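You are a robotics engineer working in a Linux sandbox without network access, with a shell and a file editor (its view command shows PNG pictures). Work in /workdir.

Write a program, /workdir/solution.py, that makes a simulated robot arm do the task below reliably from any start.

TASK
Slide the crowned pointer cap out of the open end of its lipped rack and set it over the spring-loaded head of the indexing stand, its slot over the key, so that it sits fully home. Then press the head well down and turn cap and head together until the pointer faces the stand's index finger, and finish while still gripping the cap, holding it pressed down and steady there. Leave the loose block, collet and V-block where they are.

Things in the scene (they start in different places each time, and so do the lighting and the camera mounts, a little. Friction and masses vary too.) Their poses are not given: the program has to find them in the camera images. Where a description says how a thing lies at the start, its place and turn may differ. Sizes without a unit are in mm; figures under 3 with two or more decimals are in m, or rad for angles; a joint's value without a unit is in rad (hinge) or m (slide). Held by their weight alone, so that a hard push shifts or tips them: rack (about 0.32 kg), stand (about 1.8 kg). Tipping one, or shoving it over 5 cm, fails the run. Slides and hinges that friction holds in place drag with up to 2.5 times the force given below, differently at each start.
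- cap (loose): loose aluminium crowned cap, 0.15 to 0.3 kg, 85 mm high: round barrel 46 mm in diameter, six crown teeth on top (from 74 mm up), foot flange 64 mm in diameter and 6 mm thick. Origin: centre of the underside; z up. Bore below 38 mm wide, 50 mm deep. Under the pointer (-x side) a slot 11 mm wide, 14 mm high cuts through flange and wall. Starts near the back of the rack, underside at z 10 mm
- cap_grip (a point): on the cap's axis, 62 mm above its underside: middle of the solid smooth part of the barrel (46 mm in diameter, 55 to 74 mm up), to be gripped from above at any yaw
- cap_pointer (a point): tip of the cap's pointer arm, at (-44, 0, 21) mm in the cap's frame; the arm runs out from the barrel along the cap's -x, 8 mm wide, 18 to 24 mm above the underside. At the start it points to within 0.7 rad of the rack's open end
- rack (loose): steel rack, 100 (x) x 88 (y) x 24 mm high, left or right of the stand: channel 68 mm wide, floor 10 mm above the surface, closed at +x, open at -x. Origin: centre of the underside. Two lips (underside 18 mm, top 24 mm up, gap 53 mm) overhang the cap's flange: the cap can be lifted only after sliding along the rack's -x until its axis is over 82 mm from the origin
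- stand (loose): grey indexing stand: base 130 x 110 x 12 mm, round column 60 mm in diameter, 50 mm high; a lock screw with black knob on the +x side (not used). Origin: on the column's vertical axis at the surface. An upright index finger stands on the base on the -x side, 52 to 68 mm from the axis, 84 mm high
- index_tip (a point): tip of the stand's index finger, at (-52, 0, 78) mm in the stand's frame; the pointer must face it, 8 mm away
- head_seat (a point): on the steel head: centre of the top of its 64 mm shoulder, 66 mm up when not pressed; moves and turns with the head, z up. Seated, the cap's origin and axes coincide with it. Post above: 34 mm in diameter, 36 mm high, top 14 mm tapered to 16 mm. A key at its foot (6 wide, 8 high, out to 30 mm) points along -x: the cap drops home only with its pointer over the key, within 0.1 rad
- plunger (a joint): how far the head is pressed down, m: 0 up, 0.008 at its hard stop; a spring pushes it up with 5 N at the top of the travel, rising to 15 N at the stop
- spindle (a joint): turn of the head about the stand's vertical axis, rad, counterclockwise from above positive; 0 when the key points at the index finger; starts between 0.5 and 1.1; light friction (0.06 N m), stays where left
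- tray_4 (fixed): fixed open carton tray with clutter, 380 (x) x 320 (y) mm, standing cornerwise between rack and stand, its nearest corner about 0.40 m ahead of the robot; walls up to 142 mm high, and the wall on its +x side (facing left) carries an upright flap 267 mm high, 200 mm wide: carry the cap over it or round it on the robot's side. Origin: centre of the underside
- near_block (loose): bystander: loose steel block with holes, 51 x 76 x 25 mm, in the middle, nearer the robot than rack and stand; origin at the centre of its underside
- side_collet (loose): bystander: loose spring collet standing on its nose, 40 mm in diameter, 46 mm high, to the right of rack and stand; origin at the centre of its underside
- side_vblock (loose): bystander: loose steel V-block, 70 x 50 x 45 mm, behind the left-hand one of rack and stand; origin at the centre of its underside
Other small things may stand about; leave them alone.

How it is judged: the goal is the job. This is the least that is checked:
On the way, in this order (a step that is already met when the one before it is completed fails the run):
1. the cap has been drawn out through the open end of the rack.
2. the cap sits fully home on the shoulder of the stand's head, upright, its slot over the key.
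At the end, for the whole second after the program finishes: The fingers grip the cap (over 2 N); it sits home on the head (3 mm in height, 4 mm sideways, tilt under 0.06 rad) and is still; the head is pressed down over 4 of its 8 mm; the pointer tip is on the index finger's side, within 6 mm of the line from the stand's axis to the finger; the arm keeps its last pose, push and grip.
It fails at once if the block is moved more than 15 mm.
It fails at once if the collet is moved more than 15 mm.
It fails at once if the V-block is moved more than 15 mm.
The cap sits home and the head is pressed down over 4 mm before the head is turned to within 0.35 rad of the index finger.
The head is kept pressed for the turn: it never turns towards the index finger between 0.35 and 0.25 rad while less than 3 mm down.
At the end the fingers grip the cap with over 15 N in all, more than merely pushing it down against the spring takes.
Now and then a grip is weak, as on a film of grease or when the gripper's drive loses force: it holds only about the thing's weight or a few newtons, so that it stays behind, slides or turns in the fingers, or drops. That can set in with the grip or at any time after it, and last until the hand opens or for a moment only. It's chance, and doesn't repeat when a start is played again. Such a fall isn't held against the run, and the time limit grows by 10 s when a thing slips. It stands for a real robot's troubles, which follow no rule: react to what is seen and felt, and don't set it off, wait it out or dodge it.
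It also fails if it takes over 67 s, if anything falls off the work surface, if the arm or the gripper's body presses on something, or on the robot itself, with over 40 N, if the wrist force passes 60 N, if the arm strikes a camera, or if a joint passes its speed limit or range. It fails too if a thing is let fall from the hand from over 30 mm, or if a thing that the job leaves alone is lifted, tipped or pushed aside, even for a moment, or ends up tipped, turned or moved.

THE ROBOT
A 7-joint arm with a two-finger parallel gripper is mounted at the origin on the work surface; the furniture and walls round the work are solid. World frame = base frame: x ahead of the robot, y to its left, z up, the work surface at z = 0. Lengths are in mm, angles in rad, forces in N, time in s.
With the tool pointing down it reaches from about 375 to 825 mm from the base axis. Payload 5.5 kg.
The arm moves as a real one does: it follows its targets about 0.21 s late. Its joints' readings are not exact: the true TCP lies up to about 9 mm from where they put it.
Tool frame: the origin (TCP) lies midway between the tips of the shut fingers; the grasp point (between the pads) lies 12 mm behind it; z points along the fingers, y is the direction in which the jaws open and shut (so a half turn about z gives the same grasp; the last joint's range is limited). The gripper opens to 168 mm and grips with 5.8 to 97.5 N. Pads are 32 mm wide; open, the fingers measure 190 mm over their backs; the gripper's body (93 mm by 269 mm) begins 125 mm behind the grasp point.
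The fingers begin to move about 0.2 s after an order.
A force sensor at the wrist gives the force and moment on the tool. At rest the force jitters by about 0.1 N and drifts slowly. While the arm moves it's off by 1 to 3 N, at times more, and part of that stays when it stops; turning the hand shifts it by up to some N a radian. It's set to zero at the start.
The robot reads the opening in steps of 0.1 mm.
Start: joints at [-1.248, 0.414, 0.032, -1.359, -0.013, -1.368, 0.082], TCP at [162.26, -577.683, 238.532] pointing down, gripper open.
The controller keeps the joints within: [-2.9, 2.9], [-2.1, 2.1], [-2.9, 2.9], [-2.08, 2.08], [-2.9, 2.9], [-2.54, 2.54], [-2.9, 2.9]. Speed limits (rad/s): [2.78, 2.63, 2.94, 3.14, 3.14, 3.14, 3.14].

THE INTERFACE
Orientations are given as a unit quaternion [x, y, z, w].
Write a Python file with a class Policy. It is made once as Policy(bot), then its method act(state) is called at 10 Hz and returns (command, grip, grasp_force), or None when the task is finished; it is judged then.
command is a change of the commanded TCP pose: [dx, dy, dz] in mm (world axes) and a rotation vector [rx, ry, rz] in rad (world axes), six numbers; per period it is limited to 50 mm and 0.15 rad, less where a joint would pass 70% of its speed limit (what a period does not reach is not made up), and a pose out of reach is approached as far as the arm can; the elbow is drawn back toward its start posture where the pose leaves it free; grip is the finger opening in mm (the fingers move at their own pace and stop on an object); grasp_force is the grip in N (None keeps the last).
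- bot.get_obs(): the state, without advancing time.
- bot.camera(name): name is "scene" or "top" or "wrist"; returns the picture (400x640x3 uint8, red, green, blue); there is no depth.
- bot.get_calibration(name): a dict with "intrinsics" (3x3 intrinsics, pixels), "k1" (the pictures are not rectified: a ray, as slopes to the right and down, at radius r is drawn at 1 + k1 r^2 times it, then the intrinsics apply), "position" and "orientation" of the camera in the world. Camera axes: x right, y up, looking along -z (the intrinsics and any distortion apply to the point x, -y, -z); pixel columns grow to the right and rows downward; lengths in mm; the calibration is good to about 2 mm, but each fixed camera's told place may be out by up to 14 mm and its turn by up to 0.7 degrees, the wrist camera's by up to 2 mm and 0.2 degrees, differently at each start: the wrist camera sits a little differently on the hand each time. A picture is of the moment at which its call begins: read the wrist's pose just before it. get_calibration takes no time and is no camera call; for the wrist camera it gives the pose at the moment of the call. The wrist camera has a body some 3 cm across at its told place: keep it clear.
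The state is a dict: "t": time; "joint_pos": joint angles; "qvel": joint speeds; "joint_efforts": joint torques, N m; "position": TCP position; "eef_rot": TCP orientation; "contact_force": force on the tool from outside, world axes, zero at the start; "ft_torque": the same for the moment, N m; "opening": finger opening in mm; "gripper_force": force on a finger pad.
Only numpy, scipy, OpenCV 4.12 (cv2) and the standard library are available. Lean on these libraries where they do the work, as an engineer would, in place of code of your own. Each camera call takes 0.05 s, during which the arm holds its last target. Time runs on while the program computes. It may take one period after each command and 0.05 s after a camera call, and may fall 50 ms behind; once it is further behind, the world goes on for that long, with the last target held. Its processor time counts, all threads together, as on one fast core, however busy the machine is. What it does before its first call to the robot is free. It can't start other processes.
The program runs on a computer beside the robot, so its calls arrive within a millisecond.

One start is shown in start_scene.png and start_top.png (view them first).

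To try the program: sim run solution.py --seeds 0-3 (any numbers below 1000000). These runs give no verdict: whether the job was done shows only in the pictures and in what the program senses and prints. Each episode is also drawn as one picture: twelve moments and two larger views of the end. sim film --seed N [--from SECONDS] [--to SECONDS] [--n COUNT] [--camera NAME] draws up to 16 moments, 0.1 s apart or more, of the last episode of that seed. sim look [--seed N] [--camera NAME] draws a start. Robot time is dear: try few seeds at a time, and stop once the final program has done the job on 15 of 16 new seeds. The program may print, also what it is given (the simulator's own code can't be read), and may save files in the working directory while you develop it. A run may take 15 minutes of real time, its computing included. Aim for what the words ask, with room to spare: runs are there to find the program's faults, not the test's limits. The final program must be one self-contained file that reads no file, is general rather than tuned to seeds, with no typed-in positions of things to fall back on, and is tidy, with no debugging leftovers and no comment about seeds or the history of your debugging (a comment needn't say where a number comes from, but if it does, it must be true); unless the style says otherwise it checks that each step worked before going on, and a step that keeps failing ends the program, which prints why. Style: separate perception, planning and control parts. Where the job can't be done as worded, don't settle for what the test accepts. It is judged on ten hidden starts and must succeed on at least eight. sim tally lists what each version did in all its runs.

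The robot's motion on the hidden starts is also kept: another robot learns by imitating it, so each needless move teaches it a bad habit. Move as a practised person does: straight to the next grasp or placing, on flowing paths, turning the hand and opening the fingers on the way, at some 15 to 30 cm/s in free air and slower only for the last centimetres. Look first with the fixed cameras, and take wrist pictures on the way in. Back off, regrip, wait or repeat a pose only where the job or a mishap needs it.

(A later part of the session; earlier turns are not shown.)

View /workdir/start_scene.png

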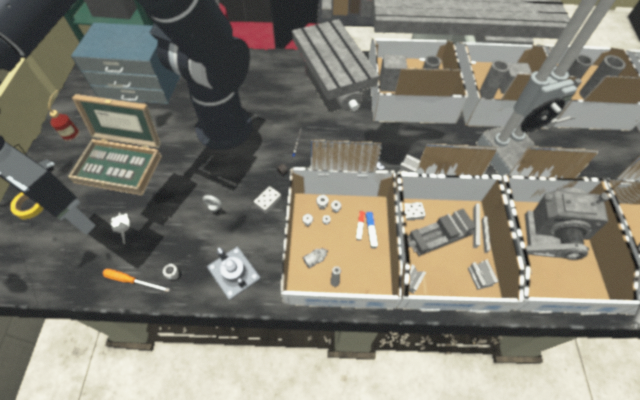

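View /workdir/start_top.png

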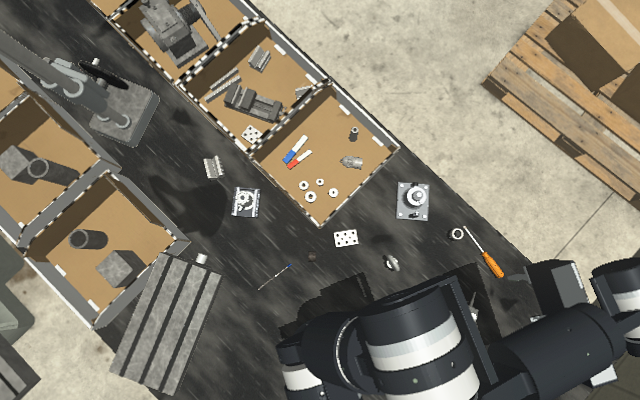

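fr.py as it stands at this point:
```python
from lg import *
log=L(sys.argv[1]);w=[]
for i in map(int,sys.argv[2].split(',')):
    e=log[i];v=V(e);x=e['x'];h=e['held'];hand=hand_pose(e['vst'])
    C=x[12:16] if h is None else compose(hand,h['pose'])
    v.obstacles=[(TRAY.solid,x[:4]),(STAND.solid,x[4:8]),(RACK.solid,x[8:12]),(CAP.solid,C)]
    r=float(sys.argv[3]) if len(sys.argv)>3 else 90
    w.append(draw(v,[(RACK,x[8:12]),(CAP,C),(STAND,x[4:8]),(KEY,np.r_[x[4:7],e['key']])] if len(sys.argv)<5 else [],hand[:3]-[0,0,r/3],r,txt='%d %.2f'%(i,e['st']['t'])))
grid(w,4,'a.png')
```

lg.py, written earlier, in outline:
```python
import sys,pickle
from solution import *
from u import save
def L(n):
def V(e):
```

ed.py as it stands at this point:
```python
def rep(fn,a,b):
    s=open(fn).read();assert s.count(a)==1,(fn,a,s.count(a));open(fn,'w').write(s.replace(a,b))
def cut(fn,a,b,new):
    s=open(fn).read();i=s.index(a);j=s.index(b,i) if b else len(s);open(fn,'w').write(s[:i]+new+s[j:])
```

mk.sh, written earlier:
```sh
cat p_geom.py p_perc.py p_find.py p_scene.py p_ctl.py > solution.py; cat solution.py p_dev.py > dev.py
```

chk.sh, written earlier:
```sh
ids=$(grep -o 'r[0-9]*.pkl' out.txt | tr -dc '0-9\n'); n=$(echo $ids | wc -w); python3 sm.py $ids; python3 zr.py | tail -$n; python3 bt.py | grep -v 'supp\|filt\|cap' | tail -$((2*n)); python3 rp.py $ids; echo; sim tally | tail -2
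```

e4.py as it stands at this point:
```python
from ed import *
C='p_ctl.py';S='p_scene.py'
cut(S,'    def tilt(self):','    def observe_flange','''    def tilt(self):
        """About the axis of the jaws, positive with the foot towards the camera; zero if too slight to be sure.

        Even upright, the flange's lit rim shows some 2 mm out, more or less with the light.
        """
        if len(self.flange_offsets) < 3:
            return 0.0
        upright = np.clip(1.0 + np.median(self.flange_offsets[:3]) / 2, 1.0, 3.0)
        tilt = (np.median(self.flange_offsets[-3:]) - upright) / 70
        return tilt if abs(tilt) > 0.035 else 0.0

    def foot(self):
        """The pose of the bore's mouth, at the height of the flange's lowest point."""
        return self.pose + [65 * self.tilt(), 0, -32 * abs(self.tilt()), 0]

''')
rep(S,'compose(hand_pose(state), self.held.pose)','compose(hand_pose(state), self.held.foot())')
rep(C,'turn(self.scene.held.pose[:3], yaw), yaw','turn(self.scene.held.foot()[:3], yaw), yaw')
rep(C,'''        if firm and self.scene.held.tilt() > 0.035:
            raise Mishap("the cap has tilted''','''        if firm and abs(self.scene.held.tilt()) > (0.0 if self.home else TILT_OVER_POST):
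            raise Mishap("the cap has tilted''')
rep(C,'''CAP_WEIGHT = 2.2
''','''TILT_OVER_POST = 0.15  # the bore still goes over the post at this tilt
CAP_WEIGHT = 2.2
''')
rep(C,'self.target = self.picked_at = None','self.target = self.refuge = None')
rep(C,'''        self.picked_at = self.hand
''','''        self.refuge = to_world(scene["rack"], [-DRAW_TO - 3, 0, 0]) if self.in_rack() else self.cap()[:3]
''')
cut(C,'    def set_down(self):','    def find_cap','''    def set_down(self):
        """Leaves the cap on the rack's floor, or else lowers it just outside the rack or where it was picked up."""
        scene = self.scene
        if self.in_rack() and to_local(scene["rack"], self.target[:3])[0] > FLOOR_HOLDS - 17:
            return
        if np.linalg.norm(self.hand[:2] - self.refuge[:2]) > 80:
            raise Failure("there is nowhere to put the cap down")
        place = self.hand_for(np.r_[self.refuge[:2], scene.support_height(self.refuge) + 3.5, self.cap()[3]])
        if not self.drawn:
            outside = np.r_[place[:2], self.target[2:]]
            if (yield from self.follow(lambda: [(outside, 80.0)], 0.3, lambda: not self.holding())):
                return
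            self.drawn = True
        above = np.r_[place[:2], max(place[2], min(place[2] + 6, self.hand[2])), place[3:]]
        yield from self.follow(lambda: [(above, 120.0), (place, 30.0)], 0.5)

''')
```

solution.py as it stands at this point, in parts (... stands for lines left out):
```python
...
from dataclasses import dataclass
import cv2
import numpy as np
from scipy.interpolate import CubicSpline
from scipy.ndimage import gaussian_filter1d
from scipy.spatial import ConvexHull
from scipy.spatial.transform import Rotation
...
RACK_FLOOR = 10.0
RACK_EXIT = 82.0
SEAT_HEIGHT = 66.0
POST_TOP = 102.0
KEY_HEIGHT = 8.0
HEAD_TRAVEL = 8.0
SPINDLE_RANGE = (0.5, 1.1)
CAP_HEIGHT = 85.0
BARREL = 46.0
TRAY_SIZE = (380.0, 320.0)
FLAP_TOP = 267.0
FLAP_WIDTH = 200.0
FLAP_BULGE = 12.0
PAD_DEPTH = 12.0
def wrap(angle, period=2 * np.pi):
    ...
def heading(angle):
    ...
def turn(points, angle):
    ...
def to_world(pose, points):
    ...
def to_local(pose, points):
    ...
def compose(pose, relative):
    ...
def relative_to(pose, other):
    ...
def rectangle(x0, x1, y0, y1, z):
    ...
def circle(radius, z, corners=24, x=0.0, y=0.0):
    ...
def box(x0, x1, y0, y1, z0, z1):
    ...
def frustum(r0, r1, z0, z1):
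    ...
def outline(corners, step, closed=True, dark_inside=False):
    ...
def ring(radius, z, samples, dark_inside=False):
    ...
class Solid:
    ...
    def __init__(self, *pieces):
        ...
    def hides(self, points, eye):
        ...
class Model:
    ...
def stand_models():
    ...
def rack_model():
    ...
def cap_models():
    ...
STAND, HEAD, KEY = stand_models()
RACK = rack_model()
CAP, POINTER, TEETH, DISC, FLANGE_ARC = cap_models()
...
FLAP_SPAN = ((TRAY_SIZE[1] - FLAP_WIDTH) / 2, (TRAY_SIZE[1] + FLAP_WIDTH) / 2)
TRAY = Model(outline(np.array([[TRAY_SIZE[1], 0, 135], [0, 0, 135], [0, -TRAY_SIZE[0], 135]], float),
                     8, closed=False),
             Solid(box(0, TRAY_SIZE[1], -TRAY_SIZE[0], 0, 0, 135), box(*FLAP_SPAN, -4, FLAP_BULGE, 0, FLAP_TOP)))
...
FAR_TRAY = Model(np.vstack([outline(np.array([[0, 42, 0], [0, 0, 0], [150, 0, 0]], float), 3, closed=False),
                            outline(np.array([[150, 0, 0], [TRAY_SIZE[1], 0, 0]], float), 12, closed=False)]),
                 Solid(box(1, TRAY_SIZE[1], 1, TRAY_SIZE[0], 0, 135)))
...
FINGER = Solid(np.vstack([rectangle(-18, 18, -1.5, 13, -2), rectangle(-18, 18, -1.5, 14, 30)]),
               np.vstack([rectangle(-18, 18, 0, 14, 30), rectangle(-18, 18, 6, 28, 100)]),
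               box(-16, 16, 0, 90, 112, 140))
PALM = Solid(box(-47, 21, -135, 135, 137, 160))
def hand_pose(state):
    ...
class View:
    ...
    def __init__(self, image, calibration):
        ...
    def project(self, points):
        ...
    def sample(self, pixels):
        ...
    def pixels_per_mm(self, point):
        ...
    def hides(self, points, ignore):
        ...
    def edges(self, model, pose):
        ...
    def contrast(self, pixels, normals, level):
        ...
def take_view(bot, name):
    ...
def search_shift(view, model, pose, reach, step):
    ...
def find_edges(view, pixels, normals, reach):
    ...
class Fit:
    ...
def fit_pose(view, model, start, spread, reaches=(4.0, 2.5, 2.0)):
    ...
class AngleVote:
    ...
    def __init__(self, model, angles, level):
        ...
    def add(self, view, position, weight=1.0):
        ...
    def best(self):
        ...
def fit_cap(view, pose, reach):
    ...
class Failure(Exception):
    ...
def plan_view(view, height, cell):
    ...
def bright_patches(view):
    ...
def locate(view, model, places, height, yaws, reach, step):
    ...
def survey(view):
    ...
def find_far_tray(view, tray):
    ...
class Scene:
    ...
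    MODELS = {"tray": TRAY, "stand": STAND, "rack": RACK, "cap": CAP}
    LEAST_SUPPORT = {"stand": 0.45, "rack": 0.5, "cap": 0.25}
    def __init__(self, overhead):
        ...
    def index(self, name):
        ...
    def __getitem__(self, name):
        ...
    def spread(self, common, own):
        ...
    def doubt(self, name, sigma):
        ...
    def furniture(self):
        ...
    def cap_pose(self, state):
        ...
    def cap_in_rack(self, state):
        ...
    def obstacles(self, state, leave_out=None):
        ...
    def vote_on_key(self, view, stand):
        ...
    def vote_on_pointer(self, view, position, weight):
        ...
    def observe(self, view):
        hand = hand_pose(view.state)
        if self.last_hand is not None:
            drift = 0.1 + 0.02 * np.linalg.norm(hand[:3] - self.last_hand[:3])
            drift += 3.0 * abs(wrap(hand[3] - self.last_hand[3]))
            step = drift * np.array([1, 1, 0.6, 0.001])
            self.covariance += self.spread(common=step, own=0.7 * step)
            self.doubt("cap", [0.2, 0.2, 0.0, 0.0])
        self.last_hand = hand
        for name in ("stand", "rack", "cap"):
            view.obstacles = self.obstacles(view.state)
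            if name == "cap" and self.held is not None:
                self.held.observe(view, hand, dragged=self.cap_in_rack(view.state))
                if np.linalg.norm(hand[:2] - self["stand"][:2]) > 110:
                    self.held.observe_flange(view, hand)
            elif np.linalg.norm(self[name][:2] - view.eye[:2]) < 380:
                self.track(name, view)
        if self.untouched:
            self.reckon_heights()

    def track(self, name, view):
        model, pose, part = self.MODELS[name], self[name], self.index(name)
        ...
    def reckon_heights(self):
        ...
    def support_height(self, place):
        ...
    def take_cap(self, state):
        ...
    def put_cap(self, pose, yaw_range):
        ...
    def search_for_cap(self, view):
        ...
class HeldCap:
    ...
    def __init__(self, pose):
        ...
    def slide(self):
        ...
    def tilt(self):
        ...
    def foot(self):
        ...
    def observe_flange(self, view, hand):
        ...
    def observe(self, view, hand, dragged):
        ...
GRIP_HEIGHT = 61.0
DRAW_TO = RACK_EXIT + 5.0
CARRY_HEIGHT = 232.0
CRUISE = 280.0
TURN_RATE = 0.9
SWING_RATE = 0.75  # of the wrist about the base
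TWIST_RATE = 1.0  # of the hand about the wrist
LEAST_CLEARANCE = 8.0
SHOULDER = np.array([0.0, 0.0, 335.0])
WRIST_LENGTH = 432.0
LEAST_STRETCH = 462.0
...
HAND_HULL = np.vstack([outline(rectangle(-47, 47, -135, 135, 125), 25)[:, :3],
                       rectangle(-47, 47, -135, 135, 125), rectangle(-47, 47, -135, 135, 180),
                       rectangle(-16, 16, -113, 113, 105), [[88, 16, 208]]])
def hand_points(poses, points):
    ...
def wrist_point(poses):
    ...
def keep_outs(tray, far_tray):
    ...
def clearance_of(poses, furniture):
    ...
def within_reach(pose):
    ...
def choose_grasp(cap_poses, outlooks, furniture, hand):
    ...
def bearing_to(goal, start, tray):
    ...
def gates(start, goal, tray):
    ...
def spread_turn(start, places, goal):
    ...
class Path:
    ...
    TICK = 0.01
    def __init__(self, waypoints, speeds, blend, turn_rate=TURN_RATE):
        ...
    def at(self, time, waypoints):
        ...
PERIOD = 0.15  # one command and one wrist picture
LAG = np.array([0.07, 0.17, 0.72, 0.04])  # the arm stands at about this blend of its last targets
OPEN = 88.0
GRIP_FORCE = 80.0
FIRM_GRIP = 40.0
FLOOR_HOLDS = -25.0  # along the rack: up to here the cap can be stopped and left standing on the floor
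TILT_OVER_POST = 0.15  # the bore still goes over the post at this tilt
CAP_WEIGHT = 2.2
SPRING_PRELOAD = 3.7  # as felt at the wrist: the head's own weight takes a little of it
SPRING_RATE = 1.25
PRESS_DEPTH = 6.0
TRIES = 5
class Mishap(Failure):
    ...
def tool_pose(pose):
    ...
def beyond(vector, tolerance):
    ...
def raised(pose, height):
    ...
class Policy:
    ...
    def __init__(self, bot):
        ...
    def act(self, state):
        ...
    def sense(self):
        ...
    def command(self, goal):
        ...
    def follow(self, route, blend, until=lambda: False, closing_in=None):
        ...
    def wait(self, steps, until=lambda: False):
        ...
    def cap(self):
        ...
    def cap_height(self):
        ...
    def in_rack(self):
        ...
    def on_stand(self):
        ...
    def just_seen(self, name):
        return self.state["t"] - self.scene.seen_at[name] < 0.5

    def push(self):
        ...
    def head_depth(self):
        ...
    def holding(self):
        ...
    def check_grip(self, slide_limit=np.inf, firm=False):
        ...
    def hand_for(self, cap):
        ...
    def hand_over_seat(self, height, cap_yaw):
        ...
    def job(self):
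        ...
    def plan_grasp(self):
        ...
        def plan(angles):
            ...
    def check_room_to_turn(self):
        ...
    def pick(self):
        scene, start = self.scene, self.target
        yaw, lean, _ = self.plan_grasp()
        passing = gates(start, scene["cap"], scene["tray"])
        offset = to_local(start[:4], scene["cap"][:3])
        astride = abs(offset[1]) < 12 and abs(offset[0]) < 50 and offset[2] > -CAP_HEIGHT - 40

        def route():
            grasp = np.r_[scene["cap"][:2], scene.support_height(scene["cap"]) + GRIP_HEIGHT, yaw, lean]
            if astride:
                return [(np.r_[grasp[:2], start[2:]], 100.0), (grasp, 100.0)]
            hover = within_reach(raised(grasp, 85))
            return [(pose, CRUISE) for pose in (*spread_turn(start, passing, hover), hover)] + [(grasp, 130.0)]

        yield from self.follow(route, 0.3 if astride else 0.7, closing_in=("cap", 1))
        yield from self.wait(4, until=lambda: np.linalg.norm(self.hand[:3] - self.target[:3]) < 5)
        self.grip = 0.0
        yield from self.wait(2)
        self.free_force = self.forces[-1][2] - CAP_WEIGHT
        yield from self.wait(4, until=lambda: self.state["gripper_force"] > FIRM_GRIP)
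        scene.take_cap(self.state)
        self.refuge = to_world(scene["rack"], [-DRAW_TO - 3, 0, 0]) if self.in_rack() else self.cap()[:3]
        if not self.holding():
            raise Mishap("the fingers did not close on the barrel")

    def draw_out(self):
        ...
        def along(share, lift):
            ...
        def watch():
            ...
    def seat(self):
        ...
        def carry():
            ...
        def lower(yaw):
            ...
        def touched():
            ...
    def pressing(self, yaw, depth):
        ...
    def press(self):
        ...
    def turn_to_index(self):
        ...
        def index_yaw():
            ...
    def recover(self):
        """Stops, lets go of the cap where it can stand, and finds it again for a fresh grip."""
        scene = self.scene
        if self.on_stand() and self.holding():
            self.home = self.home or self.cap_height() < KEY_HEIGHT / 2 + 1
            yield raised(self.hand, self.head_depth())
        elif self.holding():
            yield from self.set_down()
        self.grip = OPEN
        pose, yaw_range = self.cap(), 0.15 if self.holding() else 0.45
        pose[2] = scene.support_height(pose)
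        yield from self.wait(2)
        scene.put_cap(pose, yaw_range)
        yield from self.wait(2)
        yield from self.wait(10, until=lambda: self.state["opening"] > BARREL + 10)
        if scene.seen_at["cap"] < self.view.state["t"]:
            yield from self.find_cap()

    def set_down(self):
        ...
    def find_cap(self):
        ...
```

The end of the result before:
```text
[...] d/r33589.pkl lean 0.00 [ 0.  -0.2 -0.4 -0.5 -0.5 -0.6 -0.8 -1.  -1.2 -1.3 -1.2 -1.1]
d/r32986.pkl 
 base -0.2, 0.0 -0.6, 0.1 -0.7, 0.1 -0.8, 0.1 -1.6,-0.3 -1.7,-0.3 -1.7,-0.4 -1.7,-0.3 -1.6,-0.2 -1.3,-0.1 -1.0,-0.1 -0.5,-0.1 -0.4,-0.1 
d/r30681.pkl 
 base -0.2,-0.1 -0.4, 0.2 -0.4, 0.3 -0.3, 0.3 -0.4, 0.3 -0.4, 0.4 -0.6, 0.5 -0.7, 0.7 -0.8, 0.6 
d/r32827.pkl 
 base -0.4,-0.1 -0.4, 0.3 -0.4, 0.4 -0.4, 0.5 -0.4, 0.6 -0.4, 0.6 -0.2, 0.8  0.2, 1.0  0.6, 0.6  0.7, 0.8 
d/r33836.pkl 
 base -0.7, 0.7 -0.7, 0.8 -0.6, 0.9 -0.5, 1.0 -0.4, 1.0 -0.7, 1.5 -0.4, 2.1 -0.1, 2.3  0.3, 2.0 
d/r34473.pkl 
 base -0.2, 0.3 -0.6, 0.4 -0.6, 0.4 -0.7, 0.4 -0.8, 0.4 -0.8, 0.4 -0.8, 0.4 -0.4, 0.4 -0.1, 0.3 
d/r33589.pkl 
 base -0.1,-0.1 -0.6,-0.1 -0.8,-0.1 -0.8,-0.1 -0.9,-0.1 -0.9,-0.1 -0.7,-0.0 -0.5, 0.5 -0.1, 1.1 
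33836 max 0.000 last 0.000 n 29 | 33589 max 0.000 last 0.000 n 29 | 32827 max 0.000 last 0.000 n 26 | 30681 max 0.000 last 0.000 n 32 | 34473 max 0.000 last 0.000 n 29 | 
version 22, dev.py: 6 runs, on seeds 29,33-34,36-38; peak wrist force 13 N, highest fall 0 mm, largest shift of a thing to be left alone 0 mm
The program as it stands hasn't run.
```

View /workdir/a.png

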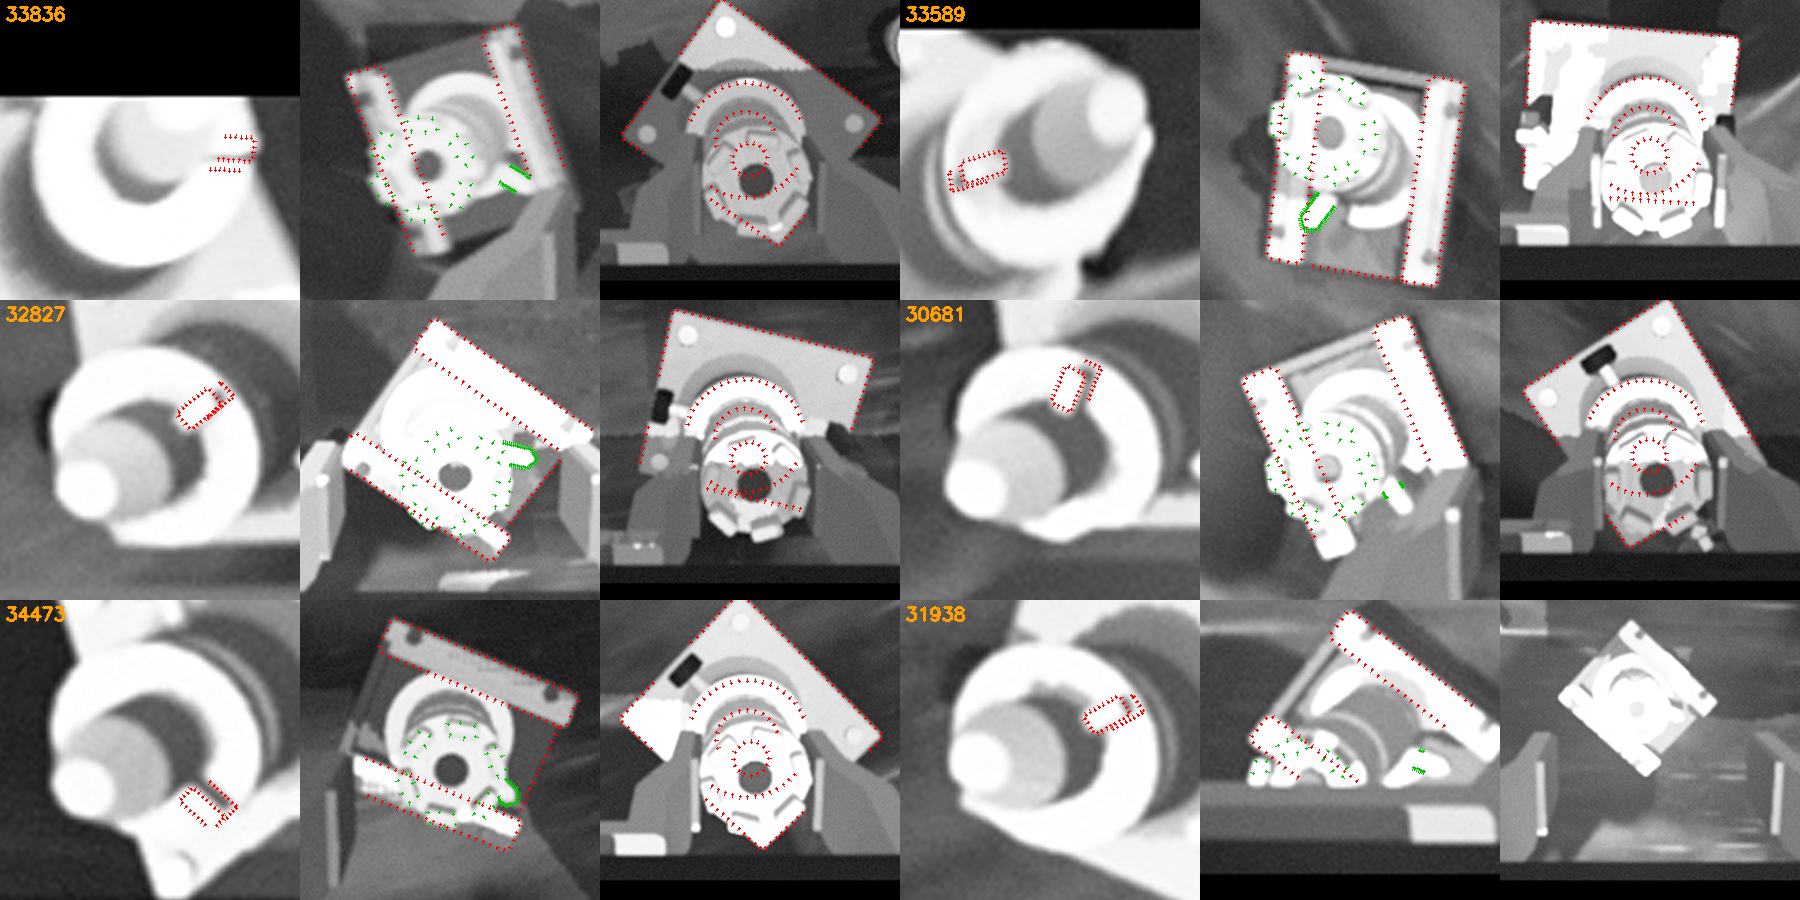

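```bash
cd /workdir; python3 lg.py 31938 2.5 11 | cut -c1-170; python3 fr.py 31938 20,22,24,26,28,34,46,60 70
```

View /workdir/a.png

```text
15 2.63 pick/foll h 337.4 -143.9 236.8 -0.96 |e 29.0 87.0 -4.3 |F 0.4 -2.4 0.4 |o88.0 g0 |S 495.9 -296.2 4.3 0.01 k0.90
16 2.78 pick/foll h 352.1 -105.8 235.5 -0.92 |e 19.3 88.9 -3.4 |F 0.6 -1.7 0.8 |o88.0 g0 |S 496.5 -295.8 4.2 0.01 k0.90
17 2.93 pick/foll h 363.5 -66.8 234.3 -0.89 |e 8.5 90.7 -2.5 |F 0.7 -0.7 2.0 |o88.0 g0 |S 497.0 -295.2 4.2 0.01 k0.90
18 3.08 pick/foll h 369.8 -27.0 233.7 -0.87 |e 4.8 90.7 -3.8 |F -0.1 -0.1 -0.8 |o88.0 g0
19 3.23 pick/foll h 372.5 13.3 233.3 -0.84 |e 10.9 87.8 -9.4 |F 0.9 -0.0 0.2 |o88.0 g0
20 3.38 pick/foll h 374.9 52.7 232.1 -0.81 |e 22.8 83.7 -17.5 |F 2.4 -0.4 1.8 |o88.0 g0
21 3.53 pick/foll h 381.3 90.5 226.5 -0.79 |e 32.1 81.3 -22.4 |F -0.6 -1.4 -0.1 |o88.0 g0 |R 473.8 320.5 4.3 0.08
22 3.68 pick/foll h 394.1 125.8 218.4 -0.78 |e 34.6 81.9 -24.7 |F -0.7 0.5 1.6 |o88.0 g0 |R 473.5 321.9 4.2 0.08 |C 478.4 321.3 14.2 0.38
23 3.83 pick/foll h 408.9 160.7 208.5 -0.78 |e 35.4 83.0 -25.3 |F 0.2 -2.7 -0.3 |o88.0 g0 |R 473.7 322.6 4.2 0.08 |C 478.6 322.2 14.2 0.38
24 3.98 pick/foll h 424.3 196.3 198.3 -0.77 |e 35.3 82.5 -25.7 |F 2.6 -1.4 -0.6 |o88.0 g0 |R 473.7 323.0 4.4 0.08
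25 4.13 pick/foll h 439.9 232.1 188.1 -0.77 |e 31.7 74.4 -27.9 |F 0.5 -1.4 -1.8 |o88.0 g0 |R 473.7 323.7 4.5 0.08
26 4.28 pick/foll h 454.8 266.9 177.3 -0.76 |e 22.6 53.4 -33.3 |F -0.3 1.6 0.1 |o88.0 g0 |R 473.7 324.4 3.9 0.08
27 4.43 pick/foll h 466.4 296.5 164.4 -0.75 |e 11.0 24.3 -20.5 |F 2.4 0.5 1.4 |o88.0 g0 |R 473.6 324.8 4.0 0.08
28 4.58 pick/foll h 471.2 314.8 150.5 -0.75 |e 6.1 6.3 -6.6 |F 0.0 1.7 -0.9 |o88.0 g0 |R 473.5 325.1 4.1 0.08
29 4.73 pick/foll h 475.2 318.1 146.2 -0.75 |e 2.1 3.3 -2.0 |F 1.0 0.2 -0.9 |o88.0 g0 |R 473.6 325.3 4.4 0.08
30 4.88 pick/foll h 478.2 318.8 146.5 -0.75 |e -1.0 2.8 -2.3 |F 0.6 0.3 0.0 |o88.0 g0 |R 473.5 325.4 4.4 0.08
31 5.03 pick/foll h 478.1 320.1 145.8 -0.75 |e -0.8 1.6 -1.5 |F 0.0 0.0 0.2 |o88.0 g0 |R 473.6 325.5 4.5 0.08
32 5.18 pick/foll h 477.6 320.9 144.9 -0.75 |e -0.3 0.8 -0.6 |F -0.4 -0.1 0.1 |o88.0 g0 |R 473.5 325.5 4.4 0.08
33 5.33 pick/foll h 477.3 321.4 144.6 -0.75 |e -0.0 0.4 -0.2 |F 0.3 0.0 0.3 |o88.0 g0 |R 473.5 325.5 4.6 0.08
34 5.48 pick/foll h 477.2 321.6 144.6 -0.75 |e 0.1 0.2 -0.1 |F 0.4 0.0 0.2 |o88.0 g0 |R 473.5 325.5 4.6 0.08
35 5.63 pick/foll h 477.2 321.7 144.6 -0.75 |e 0.1 0.1 -0.1 |F 0.2 0.4 0.1 |o88.0 g0 |R 473.6 325.5 4.7 0.08
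36 5.78 pick/foll h 477.2 321.8 144.7 -0.75 |e 0.1 0.1 -0.1 |F 0.4 0.6 -0.0 |o88.0 g0 |R 473.6 325.5 4.8 0.08
37 5.93 pick/foll h 477.3 321.9 144.7 -0.75 |e 0.1 -0.0 -0.1 |F 0.5 0.4 0.1 |o88.0 g0 |R 473.5 325.5 4.7 0.08
38 6.08 pick/foll h 477.3 321.9 144.8 -0.75 |e 0.0 -0.1 -0.1 |F 0.1 0.2 -0.1 |o88.0 g0 |R 473.6 325.5 4.8 0.08
39 6.23 pick/foll h 477.3 321.9 144.8 -0.75 |e 0.0 -0.1 -0.1 |F 0.3 0.3 0.1 |o88.0 g0 |R 473.6 325.5 4.9 0.08
40 6.38 pick/foll h 477.3 322.0 144.8 -0.75 |e 0.0 -0.1 -0.1 |F 0.6 0.2 0.1 |o88.0 g0 |R 473.6 325.5 4.9 0.08
41 6.53 pick/foll h 477.4 322.0 144.9 -0.75 |e 0.0 -0.1 -0.1 |F 0.4 -0.0 0.0 |o88.0 g0 |R 473.6 325.5 5.0 0.08
42 6.68 pick/foll h 477.4 322.0 145.0 -0.75 |e -0.1 -0.2 -0.1 |F 0.4 0.2 -0.1 |o88.0 g0 |R 473.6 325.5 5.0 0.08
43 6.83 recover/w h 477.5 322.1 145.0 -0.75 |e -0.1 -0.2 -0.2 |F 0.4 0.2 -0.1 |o88.0 g0 |R 473.6 325.5 5.1 0.08
44 6.98 recover/w h 477.5 322.1 145.0 -0.75 |e -0.2 -0.3 -0.2 |F 0.6 0.1 -0.1 |o88.0 g0 |R 473.6 325.5 5.1 0.08
45 7.13 recover/w h 477.6 322.2 145.1 -0.75 |e -0.2 -0.3 -0.2 |F 0.3 0.2 -0.1 |o88.0 g0 |R 473.6 325.4 5.1 0.08
46 7.28 recover/w h 477.6 322.2 145.1 -0.75 |e -0.2 -0.3 -0.2 |F 0.3 0.2 -0.1 |o88.0 g0 |R 473.6 325.4 5.1 0.08
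47 7.43 recover/f h 477.6 322.2 145.1 -0.75 |e -0.3 -0.3 0.9 |F 0.4 0.1 -0.0 |o88.0 g0 |R 473.6 325.4 5.1 0.08
48 7.58 recover/f h 477.7 322.3 145.2 -0.75 |e -0.4 -0.5 12.8 |F 0.2 0.0 -0.3 |o88.0 g0 |R 473.6 325.4 5.1 0.08
49 7.73 recover/f h 477.0 321.8 146.9 -0.75 |e 0.3 0.1 35.1 |F -0.1 0.0 -0.9 |o88.0 g0 |R 473.6 325.4 5.1 0.08
50 7.88 recover/f h 476.0 321.1 155.4 -0.75 |e 1.3 0.8 56.6 |F 2.4 -0.1 -2.3 |o88.0 g0 |R 473.6 325.4 5.1 0.08
51 8.03 recover/f h 477.1 321.7 178.5 -0.75 |e 0.2 0.2 50.4 |F 1.0 1.2 -1.9 |o88.0 g0 |R 473.6 325.4 5.2 0.08
52 8.18 recover/f h 478.5 322.7 205.8 -0.75 |e -1.1 -0.8 26.1 |F 0.2 0.2 0.1 |o88.0 g0 |R 473.8 325.3 5.2 0.08
53 8.33 recover/f h 478.7 322.8 224.0 -0.75 |e -1.3 -1.0 8.0 |F 0.2 0.1 1.1 |o88.0 g0 |R 474.1 325.2 5.2 0.08
54 8.48 recover/f h 477.6 322.0 229.7 -0.75 |e -0.2 -0.1 2.3 |F 0.2 0.1 -0.0 |o88.0 g0 |R 474.1 325.2 5.2 0.08
55 8.69 recover/f h 477.1 321.7 231.7 -0.75 |e 0.3 0.1 0.3 |F 0.4 0.6 0.3 |o88.0 g0 |R 474.1 325.1 5.1 0.08
56 8.89 recover/f h 477.3 321.9 232.8 -0.75 |e 0.1 0.0 -0.9 |F -0.1 0.0 -0.2 |o88.0 g0 |R 474.1 325.1 5.1 0.08
57 9.09 recover/f h 477.5 321.9 233.6 -0.75 |e -0.1 -0.1 -1.6 |F 0.4 0.2 -0.0 |o88.0 g0 |R 474.2 325.1 5.1 0.08
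58 9.29  h 477.3 321.9 232.7 -0.75 |e 0.1 -0.0 -0.7 |F 0.5 0.2 -0.2 |o88.0 g0 |R 474.2 325.1 5.1 0.08
Traceback (most recent call last):
  File "/workdir/fr.py", line 4, in <module>
    e=log[i];v=V(e);x=e['x'];h=e['held'];hand=hand_pose(e['vst'])
      ~~~^^^
IndexError: list index out of range
```

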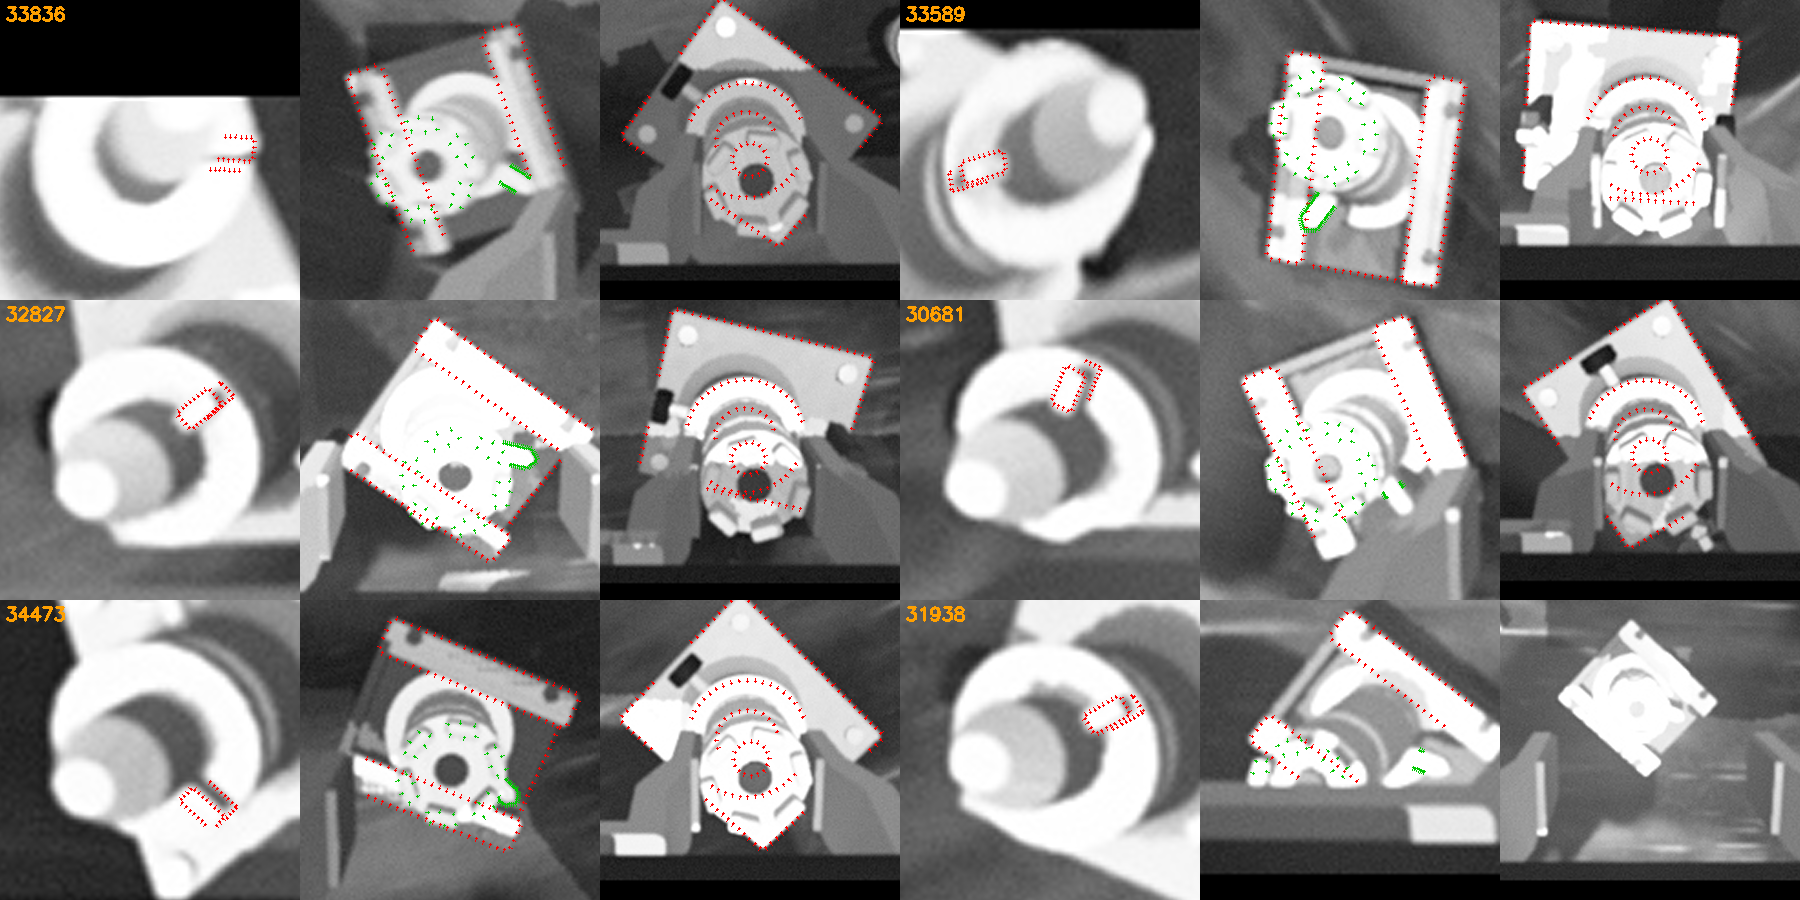

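```bash
cd /workdir; cat > gl.py <<'E'
from lg import *
log=L(31938);w=[]
for i in (23,24,25,26,27,28,34,57):
    e=log[i];v=V(e);x=e['x'];C=x[12:16].copy();C[2]=x[10]+10;v.obstacles=[(RACK.solid,x[8:12])]
    p,s=search_shift(v,DISC,C,8,.8);F=fit_pose(v,CAP,p,[2,2,.01,.01],reaches=(2.,2.))
    print(i,f(p),'%.2f'%s,F and (f(F.pose),round(F.support,2)),v.sample(v.project(to_world(p,[[0,0,76],[10,0,76]]))[None]))
    w.append(draw(v,[(CAP,p)],C[:3]+[0,0,50],60,str(i),n=450))
grid(w,4,'b.png')
E
python3 gl.py
```

View /workdir/b.png

```text
23 478.6 323.0 14.2 0.38 0.62 ('478.8 322.8 14.2 0.38', np.float64(0.61)) [[201.83 254.49]]
24 478.7 322.4 14.4 0.38 0.00 ('478.6 322.6 14.4 0.38', np.float64(0.3)) [[205.78 254.44]]
25 478.7 322.9 14.5 0.38 0.00 None [[185.92 254.7 ]]
26 478.6 323.5 13.9 0.38 0.00 None [[162.04 202.76]]
27 478.5 324.6 14.0 0.38 0.22 ('478.2 323.6 14.0 0.38', np.float64(0.26)) [[241.41 254.56]]
28 478.5 325.0 14.1 0.38 0.07 ('479.1 325.4 14.1 0.38', np.float64(0.05)) [[251.35 255.  ]]
34 479.3 325.4 14.6 0.38 0.08 ('480.2 325.4 14.6 0.38', np.float64(0.13)) [[252.13 255.  ]]
57 479.0 324.4 15.1 0.38 0.23 ('479.1 323.1 15.1 0.38', np.float64(0.19)) [[237.46 255.  ]]
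```

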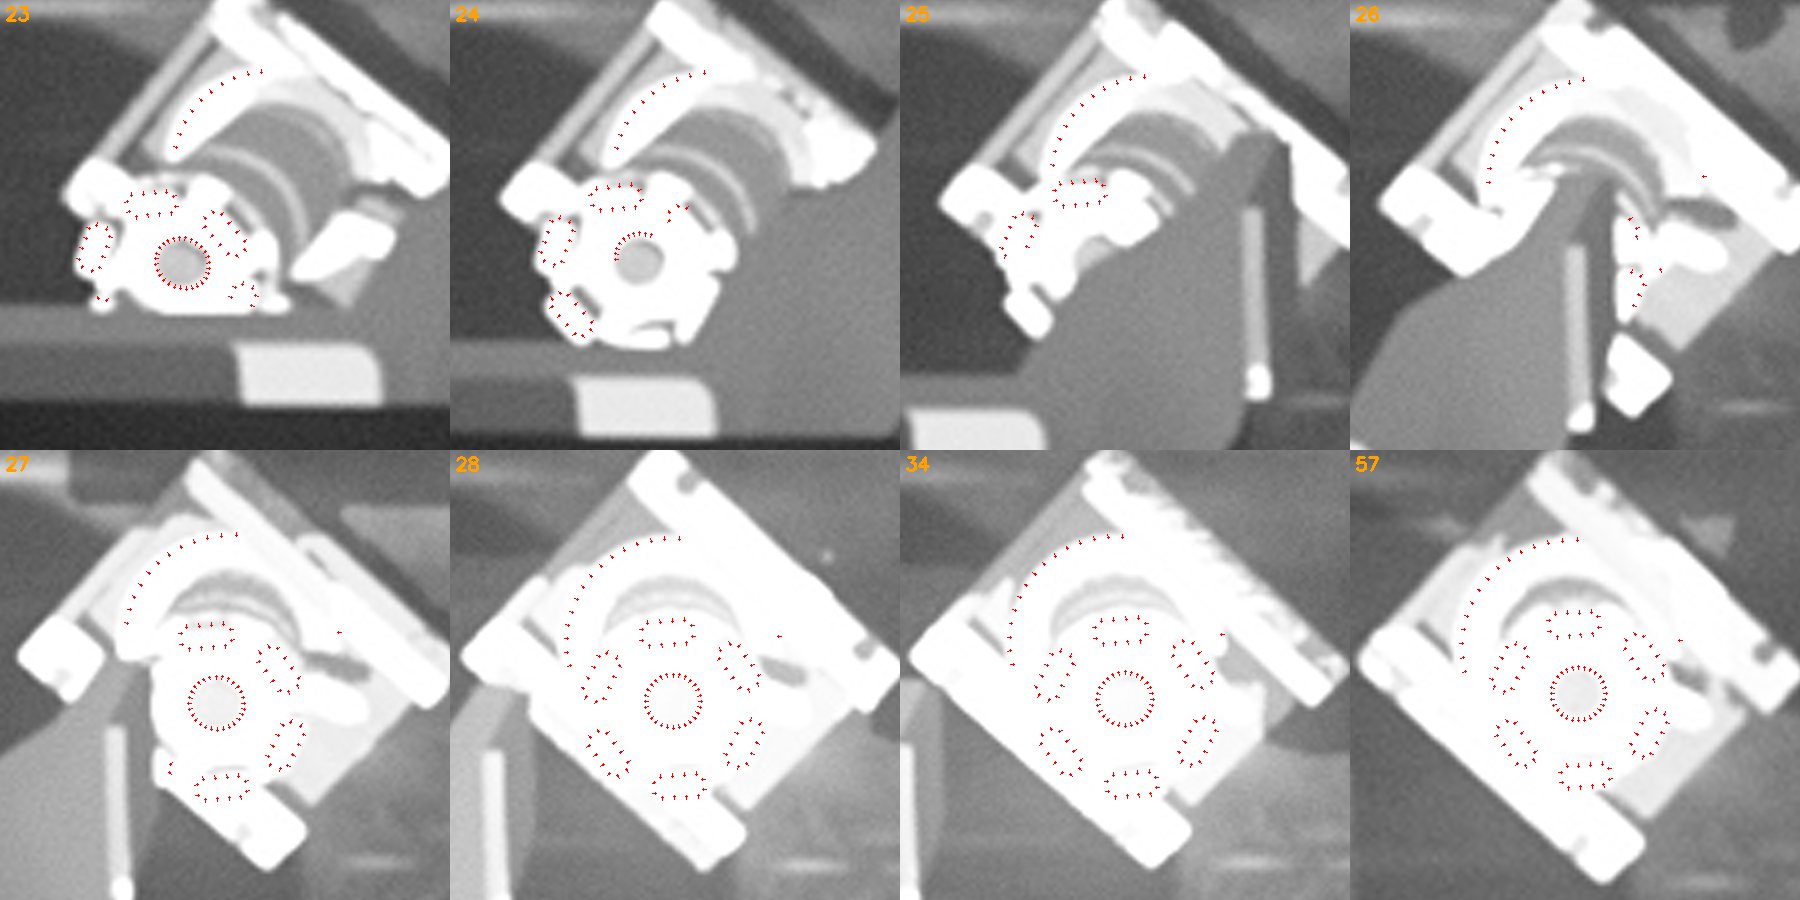

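```bash
cd /workdir; cat > e6.py <<'E'
from ed import *
C='p_ctl.py';S='p_scene.py'
rep(C,'''        return self.state["t"] - self.scene.seen_at[name] < 0.5
''','''        """Glare can wash out the cap; in the rack, a sight of that places it well enough."""
        names = ("cap", "rack") if name == "cap" and self.in_rack() else (name,)
        return self.state["t"] - max(self.scene.seen_at[n] for n in names) < 0.5
''')
rep(C,'''        yield from self.follow(route, 0.3 if astride else 0.7, closing_in=("cap", 1))
''','''        yield from self.follow(route, 0.3) if astride else self.follow(route, 0.7, closing_in=("cap", 1))
''')
rep(C,'''        pose, yaw_range = self.cap(), 0.15 if self.holding() else 0.45
''','''        pose, lost = self.cap(), not self.holding()
''')
rep(C,'scene.put_cap(pose, yaw_range)','scene.put_cap(pose, 0.45 if lost else 0.15)')
rep(C,'''if scene.seen_at["cap"] < self.view.state["t"]:''','''if lost and scene.seen_at["cap"] < self.view.state["t"]:''')
rep(S,'''        if self.untouched:
            self.reckon_heights()
''','''        if self.untouched:
            self.reckon_heights()
            if self.seen_at["rack"] == view.state["t"] > self.seen_at["cap"]:
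                self.vote_on_pointer(view, self["cap"][:3], 0.3)
''')
E
python3 e6.py; sh mk.sh; python3 -m pyflakes solution.py; awk 'length>120{print FNR": "length}' solution.py
sim run dev.py --seeds 38-43 2>&1 | grep -v drawn | tee out.txt; sh chk.sh
```

View /workdir/a.png

```text
seed 38: ran (16.71 s, 0.31 s of it while the program computed)
  peaks (forces smoothed over 0.04 s; joint_speed as a share of its limit): {'wrist_N': 10.77, 'joint_speed': 0.33}
  printed:
    log d/r31938.pkl
seed 39: ran (13.97 s, 0.28 s of it while the program computed)
  peaks (forces smoothed over 0.04 s; joint_speed as a share of its limit): {'wrist_N': 13.72, 'joint_speed': 0.28}
  printed:
    log d/r32256.pkl
seed 40: ran (13.49 s, 0.24 s of it while the program computed)
  peaks (forces smoothed over 0.04 s; joint_speed as a share of its limit): {'wrist_N': 15.39, 'joint_speed': 0.31}
  printed:
    log d/r30232.pkl
seed 41: ran (16.42 s, 0.33 s of it while the program computed)
  peaks (forces smoothed over 0.04 s; joint_speed as a share of its limit): {'wrist_N': 9.21, 'joint_speed': 0.35}
  printed:
    log d/r31048.pkl
seed 42: ran (18.9 s, 0.25 s of it while the program computed)
  peaks (forces smoothed over 0.04 s; joint_speed as a share of its limit): {'wrist_N': 11.81, 'joint_speed': 0.39}
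  printed:
    log d/r30881.pkl
seed 43: ran (15.35 s, 0.3 s of it while the program computed)
  peaks (forces smoothed over 0.04 s; joint_speed as a share of its limit): {'wrist_N': 11.94, 'joint_speed': 0.34}
  printed:
    log d/r33759.pkl
6 run
31938 rackmove 0.9 exit -87.3 dz[0.0 1.3] Fd 6 capviews 7 H0 -1.2 0.5 -61.8 1.15 Hend -1.2 0.3 -61.8 1.16 key 0.90 ks 5.9 push[9.8 12.3] end 11.3 clr 36 q4 -2.03 q7 1.6 ming 83 slid 0.1 cpu 31
32256 rackmove 1.1 exit -87.0 dz[-0.6 0.0] Fd 12 capviews 10 H0 -0.3 0.7 -61.0 1.03 Hend -0.4 -0.7 -61.0 1.08 key 0.65 ks 1.8 push[9.9 11.5] end 10.5 clr 44 q4 -1.99 q7 2.0 ming 80 slid 0.2 cpu 26
30232 rackmove 1.7 exit -87.6 dz[-0.5 0.0] Fd 8 capviews 10 H0 -0.3 0.8 -61.6 1.19 Hend -0.3 1.5 -61.6 1.17 key 0.51 ks 1.5 push[9.8 11.5] end 11.4 clr 40 q4 -1.99 q7 2.0 ming 80 slid 0.4 cpu 26
31048 rackmove 1.2 exit -87.2 dz[-0.0 1.3] Fd 3 capviews 11 H0 -0.8 0.6 -61.7 0.75 Hend -0.6 0.3 -61.7 0.75 key 0.76 ks 7.3 push[10.1 12.5] end 11.0 clr 28 q4 -2.06 q7 1.7 ming 80 slid 0.4 cpu 27
30881 rackmove 1.7 exit -86.7 dz[-0.1 1.3] Fd 2 capviews 16 H0 -0.3 0.8 -61.4 1.00 Hend -0.6 1.0 -61.4 1.00 key 0.99 ks 8.8 push[9.0 13.1] end 12.1 clr 17 q4 -2.07 q7 1.6 ming 80 slid 0.4 cpu 29
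33759 rackmove 1.0 exit -87.7 dz[0.0 1.3] Fd 3 capviews 17 H0 -0.8 0.6 -61.9 0.44 Hend -0.8 0.3 -61.9 0.43 key 0.66 ks 6.5 push[10.1 11.8] end 11.5 clr 21 q4 -2.04 q7 1.3 ming 80 slid 0.2 cpu 31
d/r31048.pkl lean 0.00 [ 0.  -0.8 -1.3 -1.2 -1.1 -0.9 -0.9 -1.1 -1.1 -1.  -1.  -1. ]
d/r32256.pkl lean 0.00 [ 0.  -0.3 -0.5 -0.7 -0.9 -1.1 -1.2 -1.3 -1.6 -1.8 -1.9 -1.9]
d/r31938.pkl lean 0.00 [ 0.  -0.8 -1.3 -1.3 -0.5  0.3 -0.1 -0.4 -0.7 -0.8 -1.  -1.1 -1.1 -1.3 -1.8 -1.7 -1.2]
d/r30232.pkl lean 0.00 [ 0.  -0.2 -0.5 -0.7 -0.8 -0.9 -1.  -1.1 -1.1 -1.1]
d/r30881.pkl lean 0.10 [ 0.  -0.2 -0.4 -0.5 -0.9 -1.1 -1.1 -0.9 -0.7 -0.5 -0.2  0.2  0.6  0.3 -0.4 -0.9 -1.3 -1.6 -2.  -2.3 -2.2 -2.1 -2.  -2.3 -1.9]
d/r33759.pkl lean 0.00 [ 0.  -0.8 -1.2 -1.2 -1.4 -1.3 -1.5 -1.7 -1.6 -1.5 -1.4]
d/r31048.pkl 
 base -0.4,-0.1 -0.3, 0.4 -0.2, 0.5 -0.1, 0.5 -0.1, 0.7 -0.1, 0.7 -0.1, 0.9 -0.0, 0.9  0.0, 0.9 
d/r32256.pkl 
 base -0.3, 0.1 -0.7, 0.2 -0.7, 0.1 -0.8, 0.1 -0.8, 0.1 -0.8, 0.1 -0.9, 0.2 -0.7, 0.3 -0.7, 0.3 
d/r31938.pkl 
 base -0.6, 0.1 -0.6, 0.4 -0.5, 0.5 -0.5, 0.5 -0.5, 0.5 -0.4, 0.6 -0.1, 1.2  0.5, 1.8  0.9, 2.1  1.1, 2.1 
d/r30232.pkl 
 base -0.5,-0.2 -1.0,-0.5 -1.1,-0.5 -1.2,-0.5 -1.2,-0.5 -1.1,-0.5 -0.9,-0.6 -0.4,-1.1 -0.4,-1.3 
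d/r30881.pkl 
 base -0.2,-0.1 -0.4, 0.2 -0.5, 0.3 -0.3, 0.4 -0.3, 0.3 -0.3, 0.3 -0.3, 0.3 -0.2, 0.7 -0.0, 1.2  0.3, 1.5  0.6, 1.8  1.0, 2.0  1.3, 2.2  0.6, 1.2 
d/r33759.pkl 
 base -0.6, 0.2 -0.6, 0.7 -0.6, 0.8 -0.6, 0.9 -0.5, 1.0 -0.4, 1.1 -0.4, 0.9 -0.5, 0.9 
31938 max 0.000 last 0.000 n 30 | 32256 max 0.000 last 0.000 n 29 | 30232 max 0.000 last 0.000 n 29 | 31048 max 0.000 last 0.000 n 32 | 30881 max 0.000 last 0.000 n 25 | 33759 max 0.000 last 0.000 n 28 | 
version 23, dev.py: 6 runs, on seeds 38-43; peak wrist force 15 N, highest fall 0 mm, largest shift of a thing to be left alone 0 mm
The program as it stands hasn't run.
```

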